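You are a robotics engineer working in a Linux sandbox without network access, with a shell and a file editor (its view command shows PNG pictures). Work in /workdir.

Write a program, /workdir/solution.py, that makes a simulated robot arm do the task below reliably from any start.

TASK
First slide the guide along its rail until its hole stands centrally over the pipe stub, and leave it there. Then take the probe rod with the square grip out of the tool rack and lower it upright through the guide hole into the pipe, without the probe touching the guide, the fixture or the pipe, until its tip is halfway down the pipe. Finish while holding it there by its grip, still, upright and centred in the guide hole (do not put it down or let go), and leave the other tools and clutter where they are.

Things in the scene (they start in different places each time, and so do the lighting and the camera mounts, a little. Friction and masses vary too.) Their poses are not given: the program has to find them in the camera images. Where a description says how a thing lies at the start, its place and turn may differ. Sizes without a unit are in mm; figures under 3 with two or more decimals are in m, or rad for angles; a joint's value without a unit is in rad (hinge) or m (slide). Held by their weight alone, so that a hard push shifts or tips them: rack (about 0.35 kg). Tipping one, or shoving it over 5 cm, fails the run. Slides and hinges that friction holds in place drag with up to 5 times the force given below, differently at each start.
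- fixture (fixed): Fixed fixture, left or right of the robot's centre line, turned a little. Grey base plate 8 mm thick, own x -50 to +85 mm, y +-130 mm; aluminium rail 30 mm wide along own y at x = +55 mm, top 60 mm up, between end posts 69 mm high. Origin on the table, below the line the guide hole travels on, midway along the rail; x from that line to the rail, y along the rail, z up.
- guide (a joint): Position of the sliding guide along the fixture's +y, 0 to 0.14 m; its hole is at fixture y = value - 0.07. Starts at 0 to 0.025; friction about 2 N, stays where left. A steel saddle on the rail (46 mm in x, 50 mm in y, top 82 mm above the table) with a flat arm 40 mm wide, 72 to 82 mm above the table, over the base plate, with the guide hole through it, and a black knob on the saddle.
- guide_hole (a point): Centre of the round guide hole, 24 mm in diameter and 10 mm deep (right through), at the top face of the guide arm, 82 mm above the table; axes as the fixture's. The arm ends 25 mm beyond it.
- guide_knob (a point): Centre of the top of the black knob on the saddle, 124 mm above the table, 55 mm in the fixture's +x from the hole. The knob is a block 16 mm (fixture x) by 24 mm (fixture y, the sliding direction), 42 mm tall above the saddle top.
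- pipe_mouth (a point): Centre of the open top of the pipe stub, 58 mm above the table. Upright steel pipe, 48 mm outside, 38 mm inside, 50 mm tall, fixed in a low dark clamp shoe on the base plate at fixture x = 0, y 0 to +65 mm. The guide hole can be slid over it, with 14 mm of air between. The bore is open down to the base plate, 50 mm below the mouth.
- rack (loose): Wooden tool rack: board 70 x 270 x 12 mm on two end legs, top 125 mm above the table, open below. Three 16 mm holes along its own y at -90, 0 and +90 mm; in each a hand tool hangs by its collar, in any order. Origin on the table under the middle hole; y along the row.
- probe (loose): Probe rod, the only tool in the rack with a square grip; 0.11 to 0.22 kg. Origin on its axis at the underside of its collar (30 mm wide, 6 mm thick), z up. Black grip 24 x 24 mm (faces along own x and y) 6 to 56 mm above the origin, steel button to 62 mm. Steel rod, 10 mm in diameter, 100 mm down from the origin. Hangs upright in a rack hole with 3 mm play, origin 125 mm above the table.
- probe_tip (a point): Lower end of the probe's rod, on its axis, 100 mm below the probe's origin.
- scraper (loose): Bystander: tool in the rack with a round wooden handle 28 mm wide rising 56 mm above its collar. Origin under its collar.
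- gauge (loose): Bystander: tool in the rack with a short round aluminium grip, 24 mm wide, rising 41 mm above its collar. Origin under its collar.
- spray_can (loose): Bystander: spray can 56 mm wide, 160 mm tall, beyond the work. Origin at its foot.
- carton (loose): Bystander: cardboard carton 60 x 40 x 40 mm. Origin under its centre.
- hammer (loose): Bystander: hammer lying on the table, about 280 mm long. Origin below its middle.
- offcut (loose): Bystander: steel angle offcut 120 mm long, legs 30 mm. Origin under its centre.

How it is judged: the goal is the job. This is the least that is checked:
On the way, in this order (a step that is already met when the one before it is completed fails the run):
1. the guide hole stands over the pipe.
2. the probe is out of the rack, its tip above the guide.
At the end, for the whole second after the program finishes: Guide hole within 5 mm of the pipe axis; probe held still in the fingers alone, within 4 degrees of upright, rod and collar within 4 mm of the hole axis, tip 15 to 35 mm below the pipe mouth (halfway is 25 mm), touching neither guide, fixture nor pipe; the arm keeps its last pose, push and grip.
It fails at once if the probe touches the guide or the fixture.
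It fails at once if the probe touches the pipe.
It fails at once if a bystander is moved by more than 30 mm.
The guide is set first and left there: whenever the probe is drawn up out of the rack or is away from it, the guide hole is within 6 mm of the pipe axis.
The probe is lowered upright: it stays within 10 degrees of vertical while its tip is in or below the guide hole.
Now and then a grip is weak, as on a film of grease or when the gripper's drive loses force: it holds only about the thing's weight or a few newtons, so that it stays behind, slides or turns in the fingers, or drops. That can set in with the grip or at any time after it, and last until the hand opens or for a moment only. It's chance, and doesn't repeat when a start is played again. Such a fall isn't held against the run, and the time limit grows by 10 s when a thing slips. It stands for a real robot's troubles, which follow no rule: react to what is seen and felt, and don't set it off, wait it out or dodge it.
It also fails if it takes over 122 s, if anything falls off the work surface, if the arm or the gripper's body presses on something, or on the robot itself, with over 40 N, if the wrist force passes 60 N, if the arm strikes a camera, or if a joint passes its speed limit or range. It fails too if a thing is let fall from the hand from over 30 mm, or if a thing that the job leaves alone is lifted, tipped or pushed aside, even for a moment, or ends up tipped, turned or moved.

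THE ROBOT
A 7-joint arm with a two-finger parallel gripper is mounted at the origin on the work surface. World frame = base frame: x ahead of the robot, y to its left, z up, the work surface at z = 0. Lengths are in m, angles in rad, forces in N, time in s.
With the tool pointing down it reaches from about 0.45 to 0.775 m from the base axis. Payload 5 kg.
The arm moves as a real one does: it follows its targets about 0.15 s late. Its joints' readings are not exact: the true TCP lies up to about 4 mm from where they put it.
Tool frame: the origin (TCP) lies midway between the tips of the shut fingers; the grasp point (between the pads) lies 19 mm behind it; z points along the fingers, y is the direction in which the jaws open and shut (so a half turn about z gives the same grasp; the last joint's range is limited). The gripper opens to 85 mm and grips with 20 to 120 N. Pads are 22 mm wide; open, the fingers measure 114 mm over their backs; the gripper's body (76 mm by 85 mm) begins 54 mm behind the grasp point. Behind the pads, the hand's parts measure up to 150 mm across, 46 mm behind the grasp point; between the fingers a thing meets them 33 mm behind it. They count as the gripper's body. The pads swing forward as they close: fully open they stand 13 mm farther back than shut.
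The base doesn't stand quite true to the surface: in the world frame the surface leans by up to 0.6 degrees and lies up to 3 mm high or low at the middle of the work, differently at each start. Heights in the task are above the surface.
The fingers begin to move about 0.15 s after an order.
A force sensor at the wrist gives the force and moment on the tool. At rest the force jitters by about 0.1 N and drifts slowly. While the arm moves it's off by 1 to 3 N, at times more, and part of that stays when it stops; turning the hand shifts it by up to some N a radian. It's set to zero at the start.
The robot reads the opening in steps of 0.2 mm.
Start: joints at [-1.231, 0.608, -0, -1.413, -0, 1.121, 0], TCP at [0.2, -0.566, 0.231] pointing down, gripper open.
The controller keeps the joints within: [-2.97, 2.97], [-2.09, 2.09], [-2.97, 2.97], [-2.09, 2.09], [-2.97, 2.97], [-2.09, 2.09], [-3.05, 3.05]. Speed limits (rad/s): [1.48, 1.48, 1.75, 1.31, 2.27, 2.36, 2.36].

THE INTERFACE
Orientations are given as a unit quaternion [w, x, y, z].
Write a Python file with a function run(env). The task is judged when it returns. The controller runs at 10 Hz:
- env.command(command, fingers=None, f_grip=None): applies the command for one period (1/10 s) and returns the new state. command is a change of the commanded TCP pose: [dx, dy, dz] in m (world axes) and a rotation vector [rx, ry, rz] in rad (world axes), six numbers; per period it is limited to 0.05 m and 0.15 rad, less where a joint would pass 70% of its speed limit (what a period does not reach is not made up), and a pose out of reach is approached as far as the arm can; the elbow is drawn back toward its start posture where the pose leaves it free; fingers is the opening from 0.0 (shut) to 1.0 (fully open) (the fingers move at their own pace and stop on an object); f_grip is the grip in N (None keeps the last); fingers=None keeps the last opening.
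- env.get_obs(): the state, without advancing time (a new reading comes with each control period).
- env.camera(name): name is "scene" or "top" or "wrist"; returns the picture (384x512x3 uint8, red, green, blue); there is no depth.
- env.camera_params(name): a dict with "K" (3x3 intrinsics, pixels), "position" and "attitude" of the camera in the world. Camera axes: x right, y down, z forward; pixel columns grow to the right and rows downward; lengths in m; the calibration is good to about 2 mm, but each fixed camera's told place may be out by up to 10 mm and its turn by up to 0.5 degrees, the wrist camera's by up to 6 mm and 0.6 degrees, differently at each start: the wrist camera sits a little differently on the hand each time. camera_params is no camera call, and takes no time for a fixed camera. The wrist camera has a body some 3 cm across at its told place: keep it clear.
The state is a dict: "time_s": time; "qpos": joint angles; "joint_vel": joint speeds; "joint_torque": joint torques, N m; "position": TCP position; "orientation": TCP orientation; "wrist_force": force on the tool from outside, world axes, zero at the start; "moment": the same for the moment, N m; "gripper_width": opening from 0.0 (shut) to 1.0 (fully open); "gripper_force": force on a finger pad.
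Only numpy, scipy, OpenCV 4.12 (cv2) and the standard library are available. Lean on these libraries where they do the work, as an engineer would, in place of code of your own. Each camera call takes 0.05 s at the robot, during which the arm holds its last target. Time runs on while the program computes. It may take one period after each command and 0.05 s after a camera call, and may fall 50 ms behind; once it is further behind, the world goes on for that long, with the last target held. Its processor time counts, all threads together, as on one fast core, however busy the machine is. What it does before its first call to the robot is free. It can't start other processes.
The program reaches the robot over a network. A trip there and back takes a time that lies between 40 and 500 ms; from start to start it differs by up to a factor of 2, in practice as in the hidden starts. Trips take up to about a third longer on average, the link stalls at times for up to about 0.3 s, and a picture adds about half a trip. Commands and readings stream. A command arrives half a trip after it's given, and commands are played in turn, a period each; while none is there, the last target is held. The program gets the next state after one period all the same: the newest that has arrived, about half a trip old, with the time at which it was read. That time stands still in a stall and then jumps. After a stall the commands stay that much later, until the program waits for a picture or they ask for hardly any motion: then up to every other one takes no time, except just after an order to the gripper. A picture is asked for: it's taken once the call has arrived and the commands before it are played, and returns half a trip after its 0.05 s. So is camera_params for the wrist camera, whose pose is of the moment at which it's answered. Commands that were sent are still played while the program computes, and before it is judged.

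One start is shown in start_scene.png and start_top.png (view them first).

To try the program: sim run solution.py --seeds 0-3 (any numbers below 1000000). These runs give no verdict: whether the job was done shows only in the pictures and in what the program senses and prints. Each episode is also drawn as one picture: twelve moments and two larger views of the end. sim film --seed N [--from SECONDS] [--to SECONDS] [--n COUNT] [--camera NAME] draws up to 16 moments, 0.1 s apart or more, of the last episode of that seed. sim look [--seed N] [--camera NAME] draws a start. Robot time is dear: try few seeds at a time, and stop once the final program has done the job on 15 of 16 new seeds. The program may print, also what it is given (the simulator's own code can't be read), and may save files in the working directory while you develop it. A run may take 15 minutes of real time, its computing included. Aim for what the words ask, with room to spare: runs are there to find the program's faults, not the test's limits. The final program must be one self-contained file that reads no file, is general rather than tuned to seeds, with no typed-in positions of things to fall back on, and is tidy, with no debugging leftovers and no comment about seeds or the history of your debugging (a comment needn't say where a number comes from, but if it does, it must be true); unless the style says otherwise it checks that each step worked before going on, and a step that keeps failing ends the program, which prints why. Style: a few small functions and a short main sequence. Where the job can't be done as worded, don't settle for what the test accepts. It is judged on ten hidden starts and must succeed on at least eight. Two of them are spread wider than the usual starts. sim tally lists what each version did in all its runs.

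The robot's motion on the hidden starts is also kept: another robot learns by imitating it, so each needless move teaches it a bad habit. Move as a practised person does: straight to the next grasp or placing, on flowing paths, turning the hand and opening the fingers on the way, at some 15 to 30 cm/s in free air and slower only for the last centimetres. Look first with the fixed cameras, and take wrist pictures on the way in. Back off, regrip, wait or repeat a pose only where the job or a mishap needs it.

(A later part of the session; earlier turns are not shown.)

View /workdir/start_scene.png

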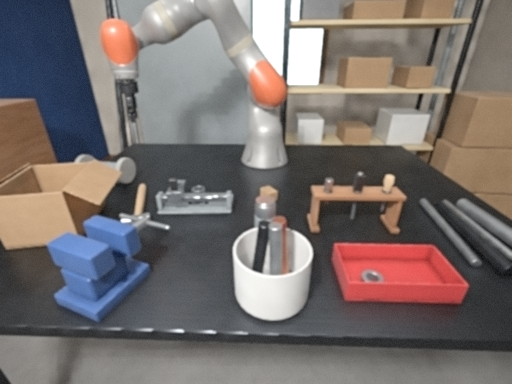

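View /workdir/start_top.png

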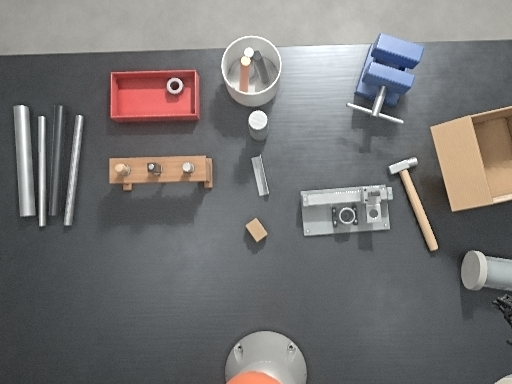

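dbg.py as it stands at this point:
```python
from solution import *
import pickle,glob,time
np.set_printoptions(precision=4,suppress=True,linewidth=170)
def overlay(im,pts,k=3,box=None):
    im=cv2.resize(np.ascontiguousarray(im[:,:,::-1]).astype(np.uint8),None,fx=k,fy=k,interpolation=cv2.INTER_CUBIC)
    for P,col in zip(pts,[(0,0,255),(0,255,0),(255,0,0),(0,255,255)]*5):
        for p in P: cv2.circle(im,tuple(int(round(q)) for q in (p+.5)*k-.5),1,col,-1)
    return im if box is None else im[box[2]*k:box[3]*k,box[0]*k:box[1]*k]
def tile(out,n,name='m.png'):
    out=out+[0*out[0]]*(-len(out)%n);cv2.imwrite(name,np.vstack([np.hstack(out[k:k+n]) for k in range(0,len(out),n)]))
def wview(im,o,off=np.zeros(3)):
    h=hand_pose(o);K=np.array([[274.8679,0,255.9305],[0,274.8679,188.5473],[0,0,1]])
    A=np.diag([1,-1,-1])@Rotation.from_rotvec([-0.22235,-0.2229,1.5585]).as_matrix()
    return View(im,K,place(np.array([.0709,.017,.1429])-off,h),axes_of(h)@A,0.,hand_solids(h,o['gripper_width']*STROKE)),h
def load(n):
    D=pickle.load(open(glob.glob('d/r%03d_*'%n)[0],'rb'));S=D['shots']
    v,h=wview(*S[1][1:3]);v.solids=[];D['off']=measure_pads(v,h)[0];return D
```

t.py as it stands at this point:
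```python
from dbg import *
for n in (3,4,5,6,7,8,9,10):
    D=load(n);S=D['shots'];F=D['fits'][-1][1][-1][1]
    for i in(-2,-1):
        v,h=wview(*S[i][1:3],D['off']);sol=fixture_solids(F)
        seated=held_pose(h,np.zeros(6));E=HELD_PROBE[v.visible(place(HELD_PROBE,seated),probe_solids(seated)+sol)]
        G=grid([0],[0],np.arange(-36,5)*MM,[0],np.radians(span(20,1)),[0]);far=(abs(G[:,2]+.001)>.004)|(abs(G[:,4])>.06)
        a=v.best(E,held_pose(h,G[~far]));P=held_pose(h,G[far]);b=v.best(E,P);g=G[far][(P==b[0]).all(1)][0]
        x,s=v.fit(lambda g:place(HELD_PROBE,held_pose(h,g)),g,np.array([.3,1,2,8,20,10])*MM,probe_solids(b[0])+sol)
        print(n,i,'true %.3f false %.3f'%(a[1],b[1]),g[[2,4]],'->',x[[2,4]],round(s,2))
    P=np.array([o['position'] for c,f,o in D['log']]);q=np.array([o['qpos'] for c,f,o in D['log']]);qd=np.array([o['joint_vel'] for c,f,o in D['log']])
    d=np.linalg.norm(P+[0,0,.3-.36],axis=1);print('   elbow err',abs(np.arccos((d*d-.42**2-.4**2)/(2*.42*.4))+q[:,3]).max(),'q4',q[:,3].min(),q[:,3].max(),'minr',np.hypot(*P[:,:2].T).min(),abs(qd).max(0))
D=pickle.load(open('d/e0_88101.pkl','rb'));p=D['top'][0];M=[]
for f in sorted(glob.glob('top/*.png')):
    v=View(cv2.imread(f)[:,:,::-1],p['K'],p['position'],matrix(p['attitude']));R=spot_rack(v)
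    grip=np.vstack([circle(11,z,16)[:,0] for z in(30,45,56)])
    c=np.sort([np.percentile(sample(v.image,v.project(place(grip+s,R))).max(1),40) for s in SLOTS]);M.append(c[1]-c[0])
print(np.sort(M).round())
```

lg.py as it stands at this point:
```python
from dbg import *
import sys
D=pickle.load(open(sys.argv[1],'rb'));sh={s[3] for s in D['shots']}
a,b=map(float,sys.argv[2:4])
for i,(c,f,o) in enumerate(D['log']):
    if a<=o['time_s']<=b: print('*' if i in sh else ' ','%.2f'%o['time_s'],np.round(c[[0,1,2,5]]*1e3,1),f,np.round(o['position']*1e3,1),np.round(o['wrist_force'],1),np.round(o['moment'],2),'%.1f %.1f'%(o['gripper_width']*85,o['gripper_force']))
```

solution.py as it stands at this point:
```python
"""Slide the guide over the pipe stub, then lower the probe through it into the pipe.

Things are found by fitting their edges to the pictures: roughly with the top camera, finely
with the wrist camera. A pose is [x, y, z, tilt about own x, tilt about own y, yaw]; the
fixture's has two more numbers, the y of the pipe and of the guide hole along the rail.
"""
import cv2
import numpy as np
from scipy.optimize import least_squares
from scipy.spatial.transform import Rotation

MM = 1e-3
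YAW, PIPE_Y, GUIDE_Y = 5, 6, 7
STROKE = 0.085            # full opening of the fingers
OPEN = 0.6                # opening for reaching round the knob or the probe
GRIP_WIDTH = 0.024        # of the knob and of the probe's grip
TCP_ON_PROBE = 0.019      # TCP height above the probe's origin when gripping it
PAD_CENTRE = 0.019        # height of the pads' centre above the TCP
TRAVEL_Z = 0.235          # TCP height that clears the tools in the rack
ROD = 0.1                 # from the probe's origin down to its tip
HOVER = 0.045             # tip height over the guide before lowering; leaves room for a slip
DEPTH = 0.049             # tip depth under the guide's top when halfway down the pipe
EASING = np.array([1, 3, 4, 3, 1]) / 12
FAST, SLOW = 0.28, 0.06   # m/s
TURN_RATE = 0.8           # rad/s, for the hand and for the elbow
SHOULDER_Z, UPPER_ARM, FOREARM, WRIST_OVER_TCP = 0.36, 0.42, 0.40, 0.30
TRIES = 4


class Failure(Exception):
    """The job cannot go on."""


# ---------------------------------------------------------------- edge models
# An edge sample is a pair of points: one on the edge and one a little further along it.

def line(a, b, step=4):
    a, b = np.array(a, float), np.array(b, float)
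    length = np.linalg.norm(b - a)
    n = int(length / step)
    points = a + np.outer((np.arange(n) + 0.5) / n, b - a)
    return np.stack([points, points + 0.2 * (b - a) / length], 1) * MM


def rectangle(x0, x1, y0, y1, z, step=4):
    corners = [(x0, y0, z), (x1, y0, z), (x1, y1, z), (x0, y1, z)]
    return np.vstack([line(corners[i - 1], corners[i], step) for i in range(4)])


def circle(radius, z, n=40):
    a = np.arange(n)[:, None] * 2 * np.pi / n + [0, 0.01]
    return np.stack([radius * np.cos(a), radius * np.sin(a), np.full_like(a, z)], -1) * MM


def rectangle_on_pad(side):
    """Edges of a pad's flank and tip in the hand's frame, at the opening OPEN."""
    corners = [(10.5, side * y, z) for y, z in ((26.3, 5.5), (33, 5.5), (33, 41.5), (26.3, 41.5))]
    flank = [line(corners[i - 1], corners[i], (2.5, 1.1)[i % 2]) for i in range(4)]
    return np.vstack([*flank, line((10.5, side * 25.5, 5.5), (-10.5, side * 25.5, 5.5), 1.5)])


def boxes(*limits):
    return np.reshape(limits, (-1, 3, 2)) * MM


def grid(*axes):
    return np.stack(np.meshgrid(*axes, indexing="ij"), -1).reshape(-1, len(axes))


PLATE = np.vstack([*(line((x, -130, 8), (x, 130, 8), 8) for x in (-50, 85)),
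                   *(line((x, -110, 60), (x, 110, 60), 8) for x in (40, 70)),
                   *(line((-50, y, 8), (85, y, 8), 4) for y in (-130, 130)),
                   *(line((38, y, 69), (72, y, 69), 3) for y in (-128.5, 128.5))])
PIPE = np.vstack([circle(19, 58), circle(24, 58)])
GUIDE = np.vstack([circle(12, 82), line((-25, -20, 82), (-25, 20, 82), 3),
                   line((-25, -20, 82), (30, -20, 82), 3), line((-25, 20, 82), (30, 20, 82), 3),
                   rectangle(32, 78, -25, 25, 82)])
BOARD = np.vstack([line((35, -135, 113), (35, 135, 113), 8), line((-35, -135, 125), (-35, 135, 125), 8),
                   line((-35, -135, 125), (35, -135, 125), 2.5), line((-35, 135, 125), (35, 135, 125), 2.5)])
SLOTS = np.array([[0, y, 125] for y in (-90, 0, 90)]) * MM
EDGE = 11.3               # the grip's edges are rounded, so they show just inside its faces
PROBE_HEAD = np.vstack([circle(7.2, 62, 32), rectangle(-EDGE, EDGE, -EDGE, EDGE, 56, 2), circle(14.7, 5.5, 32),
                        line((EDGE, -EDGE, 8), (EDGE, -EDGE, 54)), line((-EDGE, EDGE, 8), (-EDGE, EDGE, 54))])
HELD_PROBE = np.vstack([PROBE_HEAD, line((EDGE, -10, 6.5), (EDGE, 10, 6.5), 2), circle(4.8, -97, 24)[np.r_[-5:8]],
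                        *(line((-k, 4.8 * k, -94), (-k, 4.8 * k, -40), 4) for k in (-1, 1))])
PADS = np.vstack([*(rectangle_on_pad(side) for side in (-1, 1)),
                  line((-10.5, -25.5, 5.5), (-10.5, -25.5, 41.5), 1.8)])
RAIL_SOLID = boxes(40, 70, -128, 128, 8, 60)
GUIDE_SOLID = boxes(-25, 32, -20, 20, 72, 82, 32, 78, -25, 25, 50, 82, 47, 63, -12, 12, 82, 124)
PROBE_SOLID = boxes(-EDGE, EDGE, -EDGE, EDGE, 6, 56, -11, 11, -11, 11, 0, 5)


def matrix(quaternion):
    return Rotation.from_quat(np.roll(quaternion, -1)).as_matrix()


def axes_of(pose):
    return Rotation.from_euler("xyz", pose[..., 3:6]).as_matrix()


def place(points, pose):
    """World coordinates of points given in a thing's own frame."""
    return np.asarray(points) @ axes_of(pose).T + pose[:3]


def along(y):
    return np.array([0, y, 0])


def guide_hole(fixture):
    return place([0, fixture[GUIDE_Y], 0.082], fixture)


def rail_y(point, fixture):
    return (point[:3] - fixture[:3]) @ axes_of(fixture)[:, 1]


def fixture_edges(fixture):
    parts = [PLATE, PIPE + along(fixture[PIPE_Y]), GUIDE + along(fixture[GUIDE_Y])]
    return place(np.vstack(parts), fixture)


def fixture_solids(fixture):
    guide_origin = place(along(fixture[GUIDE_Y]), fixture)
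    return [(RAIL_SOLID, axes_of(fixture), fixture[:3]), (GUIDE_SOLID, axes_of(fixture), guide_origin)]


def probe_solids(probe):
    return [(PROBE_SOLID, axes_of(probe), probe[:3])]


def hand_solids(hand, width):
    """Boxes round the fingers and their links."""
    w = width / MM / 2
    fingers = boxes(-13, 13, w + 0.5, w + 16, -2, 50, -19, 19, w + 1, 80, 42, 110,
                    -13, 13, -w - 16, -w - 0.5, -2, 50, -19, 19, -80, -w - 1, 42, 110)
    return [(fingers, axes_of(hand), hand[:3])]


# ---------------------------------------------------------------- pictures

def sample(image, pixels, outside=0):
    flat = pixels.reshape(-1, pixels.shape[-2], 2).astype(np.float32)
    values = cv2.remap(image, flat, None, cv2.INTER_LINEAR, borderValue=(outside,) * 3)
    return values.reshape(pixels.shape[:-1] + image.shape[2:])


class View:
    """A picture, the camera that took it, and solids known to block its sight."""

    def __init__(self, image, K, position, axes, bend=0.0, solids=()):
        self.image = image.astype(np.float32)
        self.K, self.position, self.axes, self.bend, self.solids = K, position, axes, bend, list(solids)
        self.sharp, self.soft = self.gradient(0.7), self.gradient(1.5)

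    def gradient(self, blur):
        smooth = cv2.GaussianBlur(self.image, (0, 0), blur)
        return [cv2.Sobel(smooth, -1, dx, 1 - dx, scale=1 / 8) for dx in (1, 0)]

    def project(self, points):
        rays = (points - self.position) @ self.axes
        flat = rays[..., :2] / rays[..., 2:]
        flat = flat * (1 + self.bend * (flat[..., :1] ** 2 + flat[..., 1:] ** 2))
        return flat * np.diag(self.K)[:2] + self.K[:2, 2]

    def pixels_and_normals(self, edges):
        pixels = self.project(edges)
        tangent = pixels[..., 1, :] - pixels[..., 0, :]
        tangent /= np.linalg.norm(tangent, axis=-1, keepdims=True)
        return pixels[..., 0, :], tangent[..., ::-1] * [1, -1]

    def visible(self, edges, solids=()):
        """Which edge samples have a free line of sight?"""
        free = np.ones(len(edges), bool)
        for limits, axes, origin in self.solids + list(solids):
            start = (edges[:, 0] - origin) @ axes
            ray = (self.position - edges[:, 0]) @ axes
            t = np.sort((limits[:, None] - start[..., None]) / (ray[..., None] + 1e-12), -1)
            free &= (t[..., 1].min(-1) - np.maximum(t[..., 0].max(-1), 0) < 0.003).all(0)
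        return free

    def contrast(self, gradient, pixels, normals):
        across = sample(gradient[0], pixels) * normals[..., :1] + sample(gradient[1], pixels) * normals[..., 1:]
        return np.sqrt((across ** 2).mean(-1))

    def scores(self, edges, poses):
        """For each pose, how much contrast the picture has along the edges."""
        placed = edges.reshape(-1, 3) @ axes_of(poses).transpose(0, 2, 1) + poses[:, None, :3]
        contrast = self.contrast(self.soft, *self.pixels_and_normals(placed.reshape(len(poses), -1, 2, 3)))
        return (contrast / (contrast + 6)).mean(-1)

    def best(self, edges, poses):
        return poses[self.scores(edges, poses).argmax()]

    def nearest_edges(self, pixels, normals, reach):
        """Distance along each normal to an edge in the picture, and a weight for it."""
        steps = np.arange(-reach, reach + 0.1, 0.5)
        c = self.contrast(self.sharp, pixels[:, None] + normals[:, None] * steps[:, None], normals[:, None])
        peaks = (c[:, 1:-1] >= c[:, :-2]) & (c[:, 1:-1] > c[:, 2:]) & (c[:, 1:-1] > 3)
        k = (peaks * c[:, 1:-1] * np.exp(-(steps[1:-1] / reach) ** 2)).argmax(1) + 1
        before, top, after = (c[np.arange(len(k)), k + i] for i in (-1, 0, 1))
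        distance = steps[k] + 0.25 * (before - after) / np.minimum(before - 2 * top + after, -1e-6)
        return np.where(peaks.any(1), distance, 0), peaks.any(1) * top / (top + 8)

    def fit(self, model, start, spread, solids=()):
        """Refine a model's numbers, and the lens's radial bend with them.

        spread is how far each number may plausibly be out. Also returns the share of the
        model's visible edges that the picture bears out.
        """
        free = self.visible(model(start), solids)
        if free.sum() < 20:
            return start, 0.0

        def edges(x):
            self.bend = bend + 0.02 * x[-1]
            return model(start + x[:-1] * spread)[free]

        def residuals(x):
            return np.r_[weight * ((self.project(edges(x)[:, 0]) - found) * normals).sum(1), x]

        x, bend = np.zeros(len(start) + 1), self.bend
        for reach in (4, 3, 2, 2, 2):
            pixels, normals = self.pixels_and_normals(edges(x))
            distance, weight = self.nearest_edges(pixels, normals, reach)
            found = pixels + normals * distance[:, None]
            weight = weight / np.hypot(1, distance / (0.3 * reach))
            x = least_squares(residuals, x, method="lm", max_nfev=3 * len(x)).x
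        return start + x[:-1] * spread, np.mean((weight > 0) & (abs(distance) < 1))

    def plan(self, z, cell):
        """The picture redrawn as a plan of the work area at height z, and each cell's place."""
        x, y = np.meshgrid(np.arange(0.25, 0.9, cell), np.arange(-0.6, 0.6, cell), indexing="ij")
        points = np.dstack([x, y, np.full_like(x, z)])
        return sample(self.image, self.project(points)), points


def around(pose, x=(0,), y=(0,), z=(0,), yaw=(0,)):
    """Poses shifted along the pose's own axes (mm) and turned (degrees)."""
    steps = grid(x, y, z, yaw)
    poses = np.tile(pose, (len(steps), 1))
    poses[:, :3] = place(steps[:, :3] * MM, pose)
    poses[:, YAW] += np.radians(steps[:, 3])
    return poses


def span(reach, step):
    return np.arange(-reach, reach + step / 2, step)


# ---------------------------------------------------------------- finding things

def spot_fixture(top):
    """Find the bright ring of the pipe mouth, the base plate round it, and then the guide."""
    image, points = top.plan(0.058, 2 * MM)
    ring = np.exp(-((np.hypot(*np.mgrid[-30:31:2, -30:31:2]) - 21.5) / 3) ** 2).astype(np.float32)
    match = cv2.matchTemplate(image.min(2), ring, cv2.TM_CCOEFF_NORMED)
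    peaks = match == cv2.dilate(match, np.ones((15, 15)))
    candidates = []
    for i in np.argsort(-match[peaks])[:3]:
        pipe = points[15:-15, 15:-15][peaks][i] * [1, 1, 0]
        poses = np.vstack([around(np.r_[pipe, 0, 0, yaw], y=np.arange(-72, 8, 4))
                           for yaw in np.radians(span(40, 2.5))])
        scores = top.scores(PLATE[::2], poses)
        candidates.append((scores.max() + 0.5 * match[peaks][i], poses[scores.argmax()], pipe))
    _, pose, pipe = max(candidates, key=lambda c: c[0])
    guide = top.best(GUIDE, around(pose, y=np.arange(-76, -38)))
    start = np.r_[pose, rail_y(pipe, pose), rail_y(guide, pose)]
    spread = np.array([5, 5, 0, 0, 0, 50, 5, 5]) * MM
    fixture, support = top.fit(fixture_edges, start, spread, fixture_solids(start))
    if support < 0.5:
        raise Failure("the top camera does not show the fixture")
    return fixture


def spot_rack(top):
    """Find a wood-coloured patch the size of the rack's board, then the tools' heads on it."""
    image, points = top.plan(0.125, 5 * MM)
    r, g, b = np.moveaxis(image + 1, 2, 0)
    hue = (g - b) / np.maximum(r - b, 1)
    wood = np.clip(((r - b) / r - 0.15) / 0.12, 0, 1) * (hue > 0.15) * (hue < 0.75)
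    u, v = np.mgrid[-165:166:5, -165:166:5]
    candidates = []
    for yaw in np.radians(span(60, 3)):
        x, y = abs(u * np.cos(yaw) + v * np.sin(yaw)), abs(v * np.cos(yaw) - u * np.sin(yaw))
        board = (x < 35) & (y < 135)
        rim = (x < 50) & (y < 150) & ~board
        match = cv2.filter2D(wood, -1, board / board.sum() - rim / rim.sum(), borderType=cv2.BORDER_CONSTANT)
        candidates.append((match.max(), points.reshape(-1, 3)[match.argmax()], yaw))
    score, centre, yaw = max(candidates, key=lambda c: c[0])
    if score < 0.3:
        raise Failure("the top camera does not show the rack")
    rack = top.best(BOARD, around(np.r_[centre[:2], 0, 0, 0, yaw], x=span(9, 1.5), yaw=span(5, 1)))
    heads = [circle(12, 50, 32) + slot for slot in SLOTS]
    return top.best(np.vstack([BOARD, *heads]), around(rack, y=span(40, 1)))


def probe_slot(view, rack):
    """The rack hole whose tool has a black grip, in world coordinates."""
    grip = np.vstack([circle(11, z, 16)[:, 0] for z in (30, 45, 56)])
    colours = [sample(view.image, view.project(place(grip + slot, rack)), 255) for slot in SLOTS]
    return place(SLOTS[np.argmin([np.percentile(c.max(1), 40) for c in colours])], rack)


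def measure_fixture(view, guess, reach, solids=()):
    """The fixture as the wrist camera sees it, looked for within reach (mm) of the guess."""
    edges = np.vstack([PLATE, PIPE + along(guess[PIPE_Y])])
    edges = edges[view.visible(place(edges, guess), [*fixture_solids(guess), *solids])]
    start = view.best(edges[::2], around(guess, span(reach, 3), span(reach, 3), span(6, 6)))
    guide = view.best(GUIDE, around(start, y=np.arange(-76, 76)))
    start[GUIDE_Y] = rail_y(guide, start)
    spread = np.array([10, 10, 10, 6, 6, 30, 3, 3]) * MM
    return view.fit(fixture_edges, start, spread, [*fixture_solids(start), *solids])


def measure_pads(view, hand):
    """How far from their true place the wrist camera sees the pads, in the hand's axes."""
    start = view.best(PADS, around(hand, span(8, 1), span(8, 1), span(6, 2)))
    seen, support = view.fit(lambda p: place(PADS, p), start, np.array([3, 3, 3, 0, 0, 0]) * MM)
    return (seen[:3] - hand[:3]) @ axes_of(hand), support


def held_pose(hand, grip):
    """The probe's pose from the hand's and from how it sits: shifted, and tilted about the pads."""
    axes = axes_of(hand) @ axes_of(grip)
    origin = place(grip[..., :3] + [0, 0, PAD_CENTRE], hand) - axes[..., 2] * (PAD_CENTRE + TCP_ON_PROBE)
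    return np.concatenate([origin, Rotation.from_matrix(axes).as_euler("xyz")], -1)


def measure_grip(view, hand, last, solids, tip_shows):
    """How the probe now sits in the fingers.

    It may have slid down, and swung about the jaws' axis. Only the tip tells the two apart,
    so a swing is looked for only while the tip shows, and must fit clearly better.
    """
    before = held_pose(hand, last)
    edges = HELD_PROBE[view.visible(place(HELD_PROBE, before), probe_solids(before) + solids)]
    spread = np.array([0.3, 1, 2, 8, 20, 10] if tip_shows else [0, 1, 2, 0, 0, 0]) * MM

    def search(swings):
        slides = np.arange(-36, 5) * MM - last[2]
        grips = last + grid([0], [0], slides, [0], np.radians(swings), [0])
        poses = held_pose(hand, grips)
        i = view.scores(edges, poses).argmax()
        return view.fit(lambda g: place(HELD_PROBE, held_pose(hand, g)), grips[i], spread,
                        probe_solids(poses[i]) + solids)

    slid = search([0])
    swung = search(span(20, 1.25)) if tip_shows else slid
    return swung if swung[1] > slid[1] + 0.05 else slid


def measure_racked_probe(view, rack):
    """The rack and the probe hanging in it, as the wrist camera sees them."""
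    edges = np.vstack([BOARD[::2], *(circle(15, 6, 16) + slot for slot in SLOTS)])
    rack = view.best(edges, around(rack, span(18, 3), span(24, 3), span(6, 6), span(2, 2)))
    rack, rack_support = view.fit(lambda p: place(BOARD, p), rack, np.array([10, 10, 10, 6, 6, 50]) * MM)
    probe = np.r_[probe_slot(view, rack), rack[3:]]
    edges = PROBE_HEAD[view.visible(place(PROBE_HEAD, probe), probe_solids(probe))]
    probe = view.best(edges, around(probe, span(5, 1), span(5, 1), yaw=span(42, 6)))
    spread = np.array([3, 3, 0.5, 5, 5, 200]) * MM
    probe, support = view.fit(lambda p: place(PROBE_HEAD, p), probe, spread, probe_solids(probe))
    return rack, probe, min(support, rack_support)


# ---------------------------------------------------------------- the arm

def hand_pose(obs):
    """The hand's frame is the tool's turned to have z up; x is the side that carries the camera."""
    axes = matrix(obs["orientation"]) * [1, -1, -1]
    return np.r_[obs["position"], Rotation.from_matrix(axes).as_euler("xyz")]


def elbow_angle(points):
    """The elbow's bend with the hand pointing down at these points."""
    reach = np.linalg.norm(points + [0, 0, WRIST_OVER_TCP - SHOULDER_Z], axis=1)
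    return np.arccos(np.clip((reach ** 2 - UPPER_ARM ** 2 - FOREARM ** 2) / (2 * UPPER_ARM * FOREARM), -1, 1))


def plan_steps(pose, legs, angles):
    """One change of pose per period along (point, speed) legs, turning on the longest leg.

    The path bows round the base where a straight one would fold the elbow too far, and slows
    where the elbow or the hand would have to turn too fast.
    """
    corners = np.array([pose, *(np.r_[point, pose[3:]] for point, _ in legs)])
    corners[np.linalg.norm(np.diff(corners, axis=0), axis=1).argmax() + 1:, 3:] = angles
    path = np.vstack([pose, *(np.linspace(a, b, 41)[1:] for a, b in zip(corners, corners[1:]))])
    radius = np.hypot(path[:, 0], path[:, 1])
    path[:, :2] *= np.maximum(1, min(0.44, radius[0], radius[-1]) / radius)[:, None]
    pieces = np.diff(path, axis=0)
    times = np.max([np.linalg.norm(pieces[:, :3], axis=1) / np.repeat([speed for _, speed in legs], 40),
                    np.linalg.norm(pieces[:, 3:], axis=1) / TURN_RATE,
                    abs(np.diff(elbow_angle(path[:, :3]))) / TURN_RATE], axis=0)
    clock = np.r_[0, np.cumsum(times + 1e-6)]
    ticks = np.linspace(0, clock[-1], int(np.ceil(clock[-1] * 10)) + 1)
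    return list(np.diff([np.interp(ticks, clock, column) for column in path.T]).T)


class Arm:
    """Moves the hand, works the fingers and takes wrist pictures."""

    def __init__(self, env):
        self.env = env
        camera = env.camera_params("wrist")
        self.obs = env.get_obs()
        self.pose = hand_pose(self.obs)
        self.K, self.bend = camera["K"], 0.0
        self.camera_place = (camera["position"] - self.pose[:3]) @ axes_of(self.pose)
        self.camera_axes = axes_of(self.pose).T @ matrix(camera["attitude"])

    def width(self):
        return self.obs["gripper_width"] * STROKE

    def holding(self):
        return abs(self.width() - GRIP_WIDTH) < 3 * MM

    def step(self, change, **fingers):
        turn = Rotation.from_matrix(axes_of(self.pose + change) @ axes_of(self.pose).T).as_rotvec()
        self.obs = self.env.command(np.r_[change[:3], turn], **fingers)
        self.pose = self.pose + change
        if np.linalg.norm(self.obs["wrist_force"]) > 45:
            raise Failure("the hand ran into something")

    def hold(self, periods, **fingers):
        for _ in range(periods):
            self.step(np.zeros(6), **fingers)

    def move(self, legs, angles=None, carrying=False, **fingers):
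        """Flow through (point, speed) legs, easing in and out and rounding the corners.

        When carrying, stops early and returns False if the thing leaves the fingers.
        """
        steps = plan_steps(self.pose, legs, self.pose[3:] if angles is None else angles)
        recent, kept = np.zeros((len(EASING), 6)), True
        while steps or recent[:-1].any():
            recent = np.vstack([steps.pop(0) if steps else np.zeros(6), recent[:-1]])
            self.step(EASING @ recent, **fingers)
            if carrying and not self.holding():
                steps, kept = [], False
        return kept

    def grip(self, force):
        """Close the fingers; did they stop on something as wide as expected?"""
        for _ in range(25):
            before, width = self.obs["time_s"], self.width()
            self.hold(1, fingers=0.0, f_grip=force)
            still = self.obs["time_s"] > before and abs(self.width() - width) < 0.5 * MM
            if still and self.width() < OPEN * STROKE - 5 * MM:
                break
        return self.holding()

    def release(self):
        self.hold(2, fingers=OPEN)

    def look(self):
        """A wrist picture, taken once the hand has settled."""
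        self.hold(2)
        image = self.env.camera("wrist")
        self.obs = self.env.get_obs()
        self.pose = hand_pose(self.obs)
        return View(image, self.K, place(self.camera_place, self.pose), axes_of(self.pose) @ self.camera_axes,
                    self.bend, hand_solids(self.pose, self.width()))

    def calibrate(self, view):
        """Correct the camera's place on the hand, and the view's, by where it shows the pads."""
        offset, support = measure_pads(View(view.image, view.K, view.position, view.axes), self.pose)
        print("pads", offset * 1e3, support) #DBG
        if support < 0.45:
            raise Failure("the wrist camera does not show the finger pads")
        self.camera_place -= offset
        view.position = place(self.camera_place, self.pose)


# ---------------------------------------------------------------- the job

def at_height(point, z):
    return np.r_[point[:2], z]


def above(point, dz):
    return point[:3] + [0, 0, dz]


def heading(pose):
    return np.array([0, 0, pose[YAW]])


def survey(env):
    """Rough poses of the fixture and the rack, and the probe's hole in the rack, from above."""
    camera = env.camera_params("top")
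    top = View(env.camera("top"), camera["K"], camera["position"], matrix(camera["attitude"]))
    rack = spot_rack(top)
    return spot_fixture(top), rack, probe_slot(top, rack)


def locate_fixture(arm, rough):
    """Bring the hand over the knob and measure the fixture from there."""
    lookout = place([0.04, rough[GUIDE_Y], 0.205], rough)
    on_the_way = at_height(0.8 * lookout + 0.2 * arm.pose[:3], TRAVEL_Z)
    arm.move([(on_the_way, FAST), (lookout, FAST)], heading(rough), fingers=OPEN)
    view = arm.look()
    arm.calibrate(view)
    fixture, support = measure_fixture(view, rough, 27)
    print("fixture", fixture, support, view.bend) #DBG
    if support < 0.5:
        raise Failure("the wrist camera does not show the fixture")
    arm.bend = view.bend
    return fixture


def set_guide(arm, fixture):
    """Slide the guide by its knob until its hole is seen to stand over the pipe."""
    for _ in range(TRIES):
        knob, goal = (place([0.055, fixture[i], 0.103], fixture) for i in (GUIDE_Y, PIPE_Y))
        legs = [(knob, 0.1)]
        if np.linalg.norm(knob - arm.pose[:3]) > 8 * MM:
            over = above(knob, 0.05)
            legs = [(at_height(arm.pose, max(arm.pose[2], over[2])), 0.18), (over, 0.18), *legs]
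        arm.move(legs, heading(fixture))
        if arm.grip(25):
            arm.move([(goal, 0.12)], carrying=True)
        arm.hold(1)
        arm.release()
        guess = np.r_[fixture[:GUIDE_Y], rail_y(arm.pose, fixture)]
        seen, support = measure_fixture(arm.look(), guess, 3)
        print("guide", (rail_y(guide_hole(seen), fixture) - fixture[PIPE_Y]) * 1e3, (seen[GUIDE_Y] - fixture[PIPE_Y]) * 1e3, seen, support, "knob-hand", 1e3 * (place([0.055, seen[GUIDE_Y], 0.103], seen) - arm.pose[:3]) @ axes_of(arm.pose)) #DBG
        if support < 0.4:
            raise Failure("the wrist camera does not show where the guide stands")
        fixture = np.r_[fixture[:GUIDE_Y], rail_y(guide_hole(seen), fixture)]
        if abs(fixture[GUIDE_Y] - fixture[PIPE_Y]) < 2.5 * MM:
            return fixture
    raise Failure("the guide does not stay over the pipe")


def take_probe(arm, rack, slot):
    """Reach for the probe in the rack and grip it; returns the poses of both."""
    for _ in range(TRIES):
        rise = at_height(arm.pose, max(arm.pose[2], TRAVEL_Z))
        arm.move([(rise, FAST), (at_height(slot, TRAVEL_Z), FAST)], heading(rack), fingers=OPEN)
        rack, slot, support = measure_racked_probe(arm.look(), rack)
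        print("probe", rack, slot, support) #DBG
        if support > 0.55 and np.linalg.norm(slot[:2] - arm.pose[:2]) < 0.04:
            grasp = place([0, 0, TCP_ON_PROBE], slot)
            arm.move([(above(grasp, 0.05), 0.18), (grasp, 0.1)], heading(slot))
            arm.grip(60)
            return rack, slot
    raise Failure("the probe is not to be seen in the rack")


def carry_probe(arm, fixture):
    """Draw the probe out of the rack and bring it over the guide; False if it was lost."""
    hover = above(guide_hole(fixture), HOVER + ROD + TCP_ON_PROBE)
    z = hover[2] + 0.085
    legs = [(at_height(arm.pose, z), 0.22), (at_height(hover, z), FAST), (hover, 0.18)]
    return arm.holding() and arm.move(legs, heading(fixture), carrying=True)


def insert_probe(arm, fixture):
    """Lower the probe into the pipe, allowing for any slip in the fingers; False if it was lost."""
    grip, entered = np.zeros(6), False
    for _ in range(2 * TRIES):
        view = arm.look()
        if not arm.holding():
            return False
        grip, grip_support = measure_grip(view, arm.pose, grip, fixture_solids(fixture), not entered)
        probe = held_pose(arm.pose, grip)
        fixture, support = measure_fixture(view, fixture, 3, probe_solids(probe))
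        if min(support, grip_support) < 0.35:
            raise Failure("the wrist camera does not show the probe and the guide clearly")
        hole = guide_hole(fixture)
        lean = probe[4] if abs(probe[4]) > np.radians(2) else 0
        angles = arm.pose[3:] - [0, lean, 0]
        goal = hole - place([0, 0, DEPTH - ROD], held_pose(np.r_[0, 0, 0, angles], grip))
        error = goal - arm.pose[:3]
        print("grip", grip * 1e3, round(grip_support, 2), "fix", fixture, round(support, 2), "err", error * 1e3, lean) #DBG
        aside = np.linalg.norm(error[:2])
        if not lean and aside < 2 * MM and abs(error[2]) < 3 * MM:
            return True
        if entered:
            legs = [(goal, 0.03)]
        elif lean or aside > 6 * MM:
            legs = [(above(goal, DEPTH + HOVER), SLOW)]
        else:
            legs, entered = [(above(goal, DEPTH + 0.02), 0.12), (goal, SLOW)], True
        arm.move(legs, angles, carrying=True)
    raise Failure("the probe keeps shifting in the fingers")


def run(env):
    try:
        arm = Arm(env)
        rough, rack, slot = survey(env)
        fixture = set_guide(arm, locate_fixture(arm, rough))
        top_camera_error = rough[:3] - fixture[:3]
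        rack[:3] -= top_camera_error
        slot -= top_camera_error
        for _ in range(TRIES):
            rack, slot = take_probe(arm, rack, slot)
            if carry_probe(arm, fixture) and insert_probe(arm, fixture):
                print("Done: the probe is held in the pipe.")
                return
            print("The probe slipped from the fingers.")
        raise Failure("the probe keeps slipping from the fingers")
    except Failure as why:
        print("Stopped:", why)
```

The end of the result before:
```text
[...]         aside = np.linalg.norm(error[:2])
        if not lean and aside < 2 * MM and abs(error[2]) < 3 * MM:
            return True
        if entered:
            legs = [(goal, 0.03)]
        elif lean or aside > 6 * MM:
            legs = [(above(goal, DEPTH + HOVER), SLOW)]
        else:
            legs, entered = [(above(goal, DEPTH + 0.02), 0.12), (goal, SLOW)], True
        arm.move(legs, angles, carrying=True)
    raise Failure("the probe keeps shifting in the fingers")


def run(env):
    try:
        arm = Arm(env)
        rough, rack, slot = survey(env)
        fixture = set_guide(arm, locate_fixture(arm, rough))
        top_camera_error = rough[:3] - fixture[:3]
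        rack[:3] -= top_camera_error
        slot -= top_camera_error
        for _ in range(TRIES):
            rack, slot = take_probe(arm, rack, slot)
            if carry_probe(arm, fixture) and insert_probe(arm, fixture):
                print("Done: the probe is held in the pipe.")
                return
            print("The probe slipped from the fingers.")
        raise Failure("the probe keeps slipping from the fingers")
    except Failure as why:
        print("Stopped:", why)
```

```bash
cd /workdir; python3 - <<'E'
s=open('solution.py').read()
s=s.replace("z = hover[2] + 0.085","z = hover[2] + 0.095")
s=s.replace('''def run(env):''','''def put_back(arm, slot):
    """If the fingers have caught the slipping probe by its button, hang it in the rack again."""
    arm.hold(2)
    if 10 * MM < arm.width() < GRIP_WIDTH - 3 * MM:
        arm.move([(at_height(slot, arm.pose[2]), 0.15), (above(slot, 0.059), 0.1)], heading(slot))
        arm.release()


def run(env):''').replace('''            print("The probe slipped from the fingers.")
''','''            print("The probe slipped from the fingers.")
            put_back(arm, slot)
''')
open('solution.py','w').write(s)
E
cat > inj.py <<'E'

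_grip=Arm.grip; _n=[0]; _step=Arm.step; _trig=[None]
def _g(self,force):
    if force<50 or _n[0]: return _grip(self,force)
    _n[0]=1; p=self.pose[:3].copy()
    if MODE=='slid': self.move([(above(p,.022),.1)])
    if MODE=='swung':
        ang=self.pose[3:]+[0,.14,0]; self.move([(p+[0,0,.019+.005]-axes_of(np.r_[p,ang])[:,2]*.019,.1)],ang)
    if MODE=='behind':
        self.hold(8,fingers=26/85); _trig[0]=p[2]+.05; return True
    if MODE=='button':
        self.hold(8,fingers=26/85); self.move([(above(p,.0395),.1)]); self.hold(2,fingers=0.,f_grip=60); return True
    return _grip(self,force)
def _s(self,change,**k):
    if _trig[0] and self.pose[2]>_trig[0]: k=dict(fingers=0.); _trig[0]=None
    _step(self,change,**k)
Arm.grip=_g; Arm.step=_s
E
i=0; for m in slid swung behind button; do i=$((i+1)); (cat solution.py wrap.py; echo "MODE='$m'"; cat inj.py) > dev_$m.py; echo == $m; sim run dev_$m.py --seeds $((9+i)) | grep -v "drawn\|pads\|  fixture"; done
```

```text
== slid
seed 10: ran (24.27 s, 0.81 s of it while the program computed)
  peaks (forces smoothed over 0.04 s; joint_speed as a share of its limit): {'wrist_N': 12.82, 'joint_speed': 0.45}
  printed:
    guide -0.26637691160385363 1.6050231538947204 [ 0.4922  0.2699  0.0041  0.0015  0.0107 -0.1341  0.0528  0.0545] 0.7800829875518672 knob-hand [ 2.0491 -0.4879 -0.149 ]
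    probe [ 0.496  -0.1916  0.0041  0.0008  0.0012 -0.1288] [ 0.4972 -0.1925  0.129   0.0003  0.0017 -0.2126] 0.8125
    grip [ -0.1049   0.4539 -23.8642   1.8487   2.8201  -1.6373] 0.72 fix [ 0.4917  0.2712  0.0039  0.0022  0.0051 -0.1301  0.0529  0.0543] 0.87 err [  1.111    0.2313 -70.2031] 0
    grip [ -0.1049   0.5124 -23.7352   1.8487   2.8201  -1.6373] 0.7 fix [ 0.4918  0.2705  0.0034  0.0004  0.0063 -0.1296  0.053   0.0545] 0.86 err [ 0.1356 -0.3345 -0.6766] 0
    Done: the probe is held in the pipe.
    d/r011_6353.pkl supports [[0.93], [0.71], [0.89], [0.78], [0.97, 0.81], [0.72, 0.76, 0.87], [0.7, 0.86]]
1 run
== swung
seed 11: ran (25.98 s, 0.98 s of it while the program computed)
  peaks (forces smoothed over 0.04 s; joint_speed as a share of its limit): {'wrist_N': 12.27, 'joint_speed': 0.45}
  printed:
    guide -0.9213762072107362 -0.6008748111331584 [ 0.4878  0.2586 -0.0019 -0.0087 -0.0007 -0.1847  0.0252  0.0237] 0.8178137651821862 knob-hand [ 1.9046 -0.9567  2.4883]
    probe [ 0.383  -0.2831 -0.0008 -0.0019  0.0004  0.001 ] [ 0.3835 -0.2816  0.1242 -0.001   0.0011 -0.0319] 0.7678571428571429
    grip [  -0.061     0.1171   -8.597    -5.0726 -134.4192    0.2398] 0.76 fix [ 0.4868  0.2581 -0.0026 -0.0077 -0.0029 -0.1804  0.0237  0.0231] 0.87 err [ -0.7483  -0.7651 -83.4819] -0.13430244396537505
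    grip [  -0.0882    0.0988   -8.6832   -6.6352 -139.6622    1.8968] 0.71 fix [ 0.4864  0.2583 -0.0028 -0.0094 -0.0012 -0.1767  0.0236  0.0231] 0.85 err [ -0.7202   0.5585 -94.105 ] 0
    grip [  -0.0882    0.062    -8.7646   -6.6352 -139.6622    1.8968] 0.59 fix [ 0.4876  0.2586 -0.0024 -0.0101 -0.0022 -0.18    0.0232  0.0234] 0.87 err [1.2924 0.6396 0.4776] 0
    Done: the probe is held in the pipe.
    d/r012_1768.pkl supports [[0.94], [0.87], [0.92], [0.82], [0.97, 0.77], [0.41, 0.76, 0.87], [0.71, 0.71, 0.85], [0.59, 0.87]]
1 run
== behind
seed 12: ran (26.22 s, 0.78 s of it while the program computed)
  peaks (forces smoothed over 0.04 s; joint_speed as a share of its limit): {'wrist_N': 8.81, 'joint_speed': 0.35}
  printed:
    guide -0.3942093730104472 1.6610107615159786 [ 0.4466 -0.1144  0.003   0.0019 -0.0023 -0.1222  0.0004  0.0019] 0.7071129707112971 knob-hand [ 0.919  -0.357   0.7042]
    probe [ 0.5191  0.3279  0.0023  0.0001 -0.     -0.189 ] [ 0.5024  0.2397  0.1272 -0.0001  0.0002 -0.1693] 0.7857142857142857
    The probe slipped from the fingers.
    probe [ 0.5196  0.3277  0.0023  0.0006  0.0001 -0.1895] [ 0.5026  0.2402  0.1272  0.0004  0.0002 -0.1657] 0.7946428571428571
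    grip [-0.0464  0.4372 -1.1271  0.7083  3.0037  2.0192] 0.67 fix [ 0.4454 -0.1128  0.0021  0.0008 -0.0064 -0.1243  0.0006  0.0017] 0.81 err [ -0.2556   0.8652 -92.9471] 0
    grip [-0.0464  0.4997 -1.0399  0.7083  3.0037  2.0192] 0.7 fix [ 0.4456 -0.1136  0.0016  0.0013 -0.0048 -0.1238  0.0002  0.0019] 0.86 err [ 0.3057 -0.7002 -0.6444] 0
    Done: the probe is held in the pipe.
    d/r013_2709.pkl supports [[0.93], [0.92], [0.9], [0.71], [0.97, 0.79], [0.97, 0.79], [0.67, 0.7, 0.81], [0.7, 0.86]]
1 run
== button
seed 13: ran (27.86 s, 0.82 s of it while the program computed)
  peaks (forces smoothed over 0.04 s; joint_speed as a share of its limit): {'wrist_N': 24.55, 'joint_speed': 0.4}
  printed:
    guide -0.45843278339339 0.2103007819886614 [ 0.533  -0.2823 -0.0001 -0.0009  0.0001 -0.0886  0.0198  0.0191] 0.7520661157024794 knob-hand [-0.1287 -0.4093  1.2597]
    probe [ 0.519   0.1698  0.0017 -0.      0.0005 -0.2443] [ 0.4981  0.0832  0.1267  0.0007  0.0013 -0.192 ] 0.7857142857142857
    The probe slipped from the fingers.
    probe [ 0.5192  0.1694  0.0014 -0.      0.0012 -0.2444] [ 0.4992  0.0854  0.1264  0.0006  0.0018 -0.1705] 0.8214285714285714
    grip [-0.0399  0.5057 -0.1843 -1.7147  7.1374  1.355 ] 0.68 fix [ 0.5327 -0.282  -0.0004 -0.0011  0.0003 -0.0899  0.0181  0.0189] 0.86 err [  0.266   -0.3795 -92.8247] 0
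    grip [-0.0399  0.556  -0.1914 -1.7147  7.1374  1.355 ] 0.63 fix [ 0.5322 -0.2817 -0.0008 -0.0024  0.0028 -0.0891  0.0174  0.0188] 0.87 err [-0.2333  0.2466 -0.4664] 0
    Done: the probe is held in the pipe.
    d/r014_5939.pkl supports [[0.91], [0.92], [0.91], [0.75], [0.96, 0.79], [0.97, 0.82], [0.68, 0.68, 0.86], [0.63, 0.87]]
1 run
```

```bash
cd /workdir; cat > t.py <<'E'
from dbg import *
for n in range(3,15):
    D=pickle.load(open(glob.glob('d/r%03d_*'%n)[0],'rb'));L=D['log']
    t=np.array([o['time_s'] for c,f,o in L]);F=np.array([o['wrist_force'] for c,f,o in L]);G=np.array([o['gripper_force'] for c,f,o in L]);P=np.array([o['position'] for c,f,o in L]);q=np.array([o['qpos'] for c,f,o in L])
    i=np.argmax(G>45);k=np.linalg.norm(F,axis=1).argmax();kn=(G>10)&(G<40)&(t<t[i]-2)
    print(n,'probe grip dF',np.round(F[i+1]-F[i-4],1),'lift max xy %.1f'%np.linalg.norm((F[i:i+10]-F[i-4])[:,:2],axis=1).max(),'| knob max',np.round(abs(F[kn]).max(0),1),'| peak %.1f at %.1f z %.3f'%(np.linalg.norm(F[k]),t[k],P[k,2]),'q4min %.2f'%q[:,3].min(),'t0 %.1f'%t[0])
E
python3 t.py; python3 lg.py d/r014* 14.5 19 | cut -c1-120
```

```text
3 probe grip dF [-0.2 -0.3  3.8] lift max xy 0.7 | knob max [ 7.2  4.4 11.6] | peak 13.5 at 7.2 z 0.101 q4min -1.57 t0 0.8
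4 probe grip dF [-0.6  0.7  6.4] lift max xy 1.0 | knob max [ 5.1  8.9 17.8] | peak 19.5 at 8.7 z 0.105 q4min -2.01 t0 0.8
5 probe grip dF [-1.3  0.1  7.5] lift max xy 4.6 | knob max [ 2.3  9.9 19.3] | peak 26.1 at 13.0 z 0.143 q4min -1.97 t0 0.9
6 probe grip dF [-0.3 -0.1  4.7] lift max xy 0.7 | knob max [12.1  9.7  8.3] | peak 15.4 at 9.2 z 0.106 q4min -1.94 t0 0.9
7 probe grip dF [-0.1 -0.5  6. ] lift max xy 4.0 | knob max [2.2 6.  3.7] | peak 25.5 at 13.2 z 0.144 q4min -1.62 t0 1.0
8 probe grip dF [-0.7  0.   5.4] lift max xy 0.8 | knob max [6.2 7.2 9.1] | peak 11.6 at 7.6 z 0.107 q4min -2.09 t0 0.8
9 probe grip dF [-1.   0.2  5.7] lift max xy 1.5 | knob max [ 2.7  5.2 12.5] | peak 13.3 at 8.0 z 0.104 q4min -1.79 t0 1.2
10 probe grip dF [-0.2 -0.   3.6] lift max xy 0.8 | knob max [2.5 4.5 9.7] | peak 10.5 at 8.2 z 0.103 q4min -1.95 t0 0.8
11 probe grip dF [-0.5 -0.4  5.5] lift max xy 0.8 | knob max [9.9 8.9 9. ] | peak 13.3 at 9.1 z 0.107 q4min -1.92 t0 0.9
12 probe grip dF [-0.6  0.9  7. ] lift max xy 1.1 | knob max [ 3.5  7.7 10.1] | peak 12.8 at 7.9 z 0.099 q4min -1.92 t0 0.9
13 probe grip dF [-0.7 -0.   5.8] lift max xy 0.8 | knob max [3.  6.  7.5] | peak 9.0 at 6.4 z 0.106 q4min -1.92 t0 0.9
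14 probe grip dF [-0.8 -0.2  6.6] lift max xy 0.9 | knob max [1.9 5.4 5.3] | peak 8.2 at 15.3 z 0.186 q4min -1.79 t0 1.0
  14.56 [0.  0.  0.8 0. ] None [498.1  83.2 155. ] [ 0.9 -0.1 -1.1] [-0.03 -0.01  0.01] 25.9 0.0
  14.68 [0. 0. 0. 0.] 0.0 [498.1  83.2 164.3] [ 0.8 -0.3 -0.7] [-0.04  0.    0.01] 25.9 0.1
  14.77 [0. 0. 0. 0.] 0.0 [498.2  83.2 172. ] [ 0.5 -0.2  0.2] [-0.04  0.01  0.01] 25.9 0.1
  14.88 [0.  0.  1.8 0. ] None [498.2  83.2 179.2] [ 0.1 -0.3  0.1] [-0.   -0.01  0.  ] 25.9 0.0
  14.95 [0.  0.  7.3 0. ] None [498.2  83.2 182.3] [ 0.3 -0.1  0.6] [-0.01 -0.   -0.01] 25.9 0.0
  15.07 [ 0.   0.  14.5  0. ] None [498.2  83.2 184.6] [ 0.2 -0.2  0.3] [ 0.  0. -0.] 25.9 0.0
  15.18 [ 0.  0. 20.  0.] None [498.1  83.2 185.1] [ 0.2 -0.1 -0.1] [-0.01  0.    0.01] 16.5 0.0
  15.28 [ 0.  0. 20.  0.] None [498.7  83.2 186.2] [ 0.1 -2.3  7.9] [-0.67  0.23  0.01] 1.7 3.3
  15.38 [ 0.   0.  14.5  0. ] None [498.1  83.2 188.4] [ 0.4 -0.  -0.6] [-0.   -0.01  0.  ] 0.0 0.0
  15.47 [0.  0.  7.3 0. ] None [498.   83.2 195. ] [ 0.7 -0.  -1.4] [-0.    0.01  0.01] 0.0 0.0
  15.57 [0.  0.  1.8 0. ] None [498.1  83.2 208.3] [-0.1 -0.3 -1.2] [-0.01  0.01  0.01] 0.0 0.0
  15.68 [0. 0. 0. 0.] None [498.3  83.2 226.2] [ 0.3 -0.1 -0. ] [-0.01  0.    0.  ] 0.0 0.0
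  15.78 [0. 0. 0. 0.] None [498.4  83.2 244.6] [ 1.  -0.4  0.9] [-0.01 -0.    0.01] 0.0 0.0
  15.88 [-0.   0.  -1.6 -2.2] 0.6 [498.4  83.2 259. ] [ 0.1 -0.1  1. ] [-0.01 -0.01 -0.  ] 0.0 0.0
  15.98 [-0.   0.  -6.2 -8.7] 0.6 [498.3  83.2 267.9] [ 0.3 -0.1  0.6] [-0.01 -0.01  0.01] 0.0 0.0
  16.07 [ -0.    0.  -10.9 -15.3] 0.6 [498.2  83.2 271. ] [ 0.5 -0.4  0.3] [-0.01 -0.01 -0.  ] 0.0 0.0
  16.17 [ -0.    0.  -10.9 -15.3] 0.6 [498.2  83.2 271.9] [ 0.6 -0.6 -0.1] [-0.01  0.01  0.01] 0.0 0.0
  16.27 [-0.   0.  -6.2 -8.7] 0.6 [498.2  83.2 271.9] [ 0.5 -0.5 -0.1] [-0.01 -0.    0.  ] 0.0 0.0
  16.37 [-0.   0.  -1.6 -2.2] 0.6 [498.2  83.2 270.2] [ 0.4 -0.4  0.7] [-0.01 -0.01  0.  ] 8.3 0.0
  16.47 [0. 0. 0. 0.] None [498.2  83.2 264.7] [ 0.4 -0.2  1.2] [-0.02  0.01  0.01] 23.3 0.0
  16.57 [0. 0. 0. 0.] None [498.2  83.2 254.8] [ 0.5 -0.6  0.7] [-0.01  0.02  0.01] 39.3 0.0
* 17.41 [ 0.   0.1 -1.3  0. ] None [498.1  83.2 235. ] [ 0.5 -0.3  0.2] [-0.01  0.   -0.  ] 51.1 0.0
  17.52 [ 0.2  0.3 -5.4  0. ] None [498.1  83.2 235. ] [ 0.6 -0.2  0.1] [-0.  0.  0.] 51.1 0.0
  17.61 [  0.3   0.6 -10.5   0.6] None [498.1  83.2 235. ] [ 0.5 -0.3  0.1] [0. 0. 0.] 51.1 0.0
  17.71 [  0.3   0.6 -13.2   2.9] None [498.1  83.2 235. ] [ 0.6 -0.3  0.2] [-0.  0. -0.] 51.1 0.0
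  17.81 [  0.2   0.4 -12.5   6.9] None [498.1  83.2 234.6] [ 0.2 -0.4  0.1] [-0.01  0.01 -0.  ] 51.1 0.0
  17.91 [  0.1   0.2 -10.4  10.7] None [498.2  83.4 232.4] [-0.1 -0.3  0.9] [-0.01  0.01 -0.  ] 51.1 0.0
  17.98 [ 0.   0.  -9.3 12.8] None [498.4  83.6 228.3] [ 0.1 -0.3  1. ] [-0.01  0.01  0.  ] 51.1 0.0
  18.12 [ 0.   0.  -9.  13.3] None [498.8  84.3 215.5] [ 0.4 -0.3  0.6] [-0.    0.01  0.  ] 51.1 0.0
  18.22 [ 0.   0.  -8.3 12.2] None [499.1  84.8 203.3] [ 0.  -0.4 -0.4] [-0.01  0.01  0.01] 51.1 0.0
  18.29 [ 0.   0.  -6.   8.9] None [499.2  85.  194.4] [ 0.3  0.  -0.3] [-0.01 -0.    0.01] 51.1 0.0
  18.41 [ 0.   0.  -3.   4.4] None [499.3  85.3 182. ] [ 0.8  0.6 -0. ] [-0.01  0.02 -0.01] 51.1 0.0
  18.51 [ 0.   0.  -0.8  1.1] None [499.3  85.4 172.5] [ 0.5 -0.7 -0.4] [-0.    0.01  0.  ] 51.1 0.0
  18.61 [0. 0. 0. 0.] 0.0 [499.3  85.4 163.6] [ 0.8 -0.4 -0.3] [-0.02  0.01  0.  ] 51.1 0.0
  18.69 [0. 0. 0. 0.] 0.0 [499.3  85.4 157. ] [ 1.1 -0.4 -0.7] [-0.01 -0.    0.  ] 51.1 0.0
  18.82 [0. 0. 0. 0.] 0.0 [499.2  85.4 149.8] [ 0.2 -0.4 -0.3] [-0.    0.02  0.  ] 51.1 0.0
  18.91 [0. 0. 0. 0.] 0.0 [499.2  85.4 147. ] [ 0.4 -0.4 -0.3] [-0.    0.01  0.01] 51.1 0.0
```

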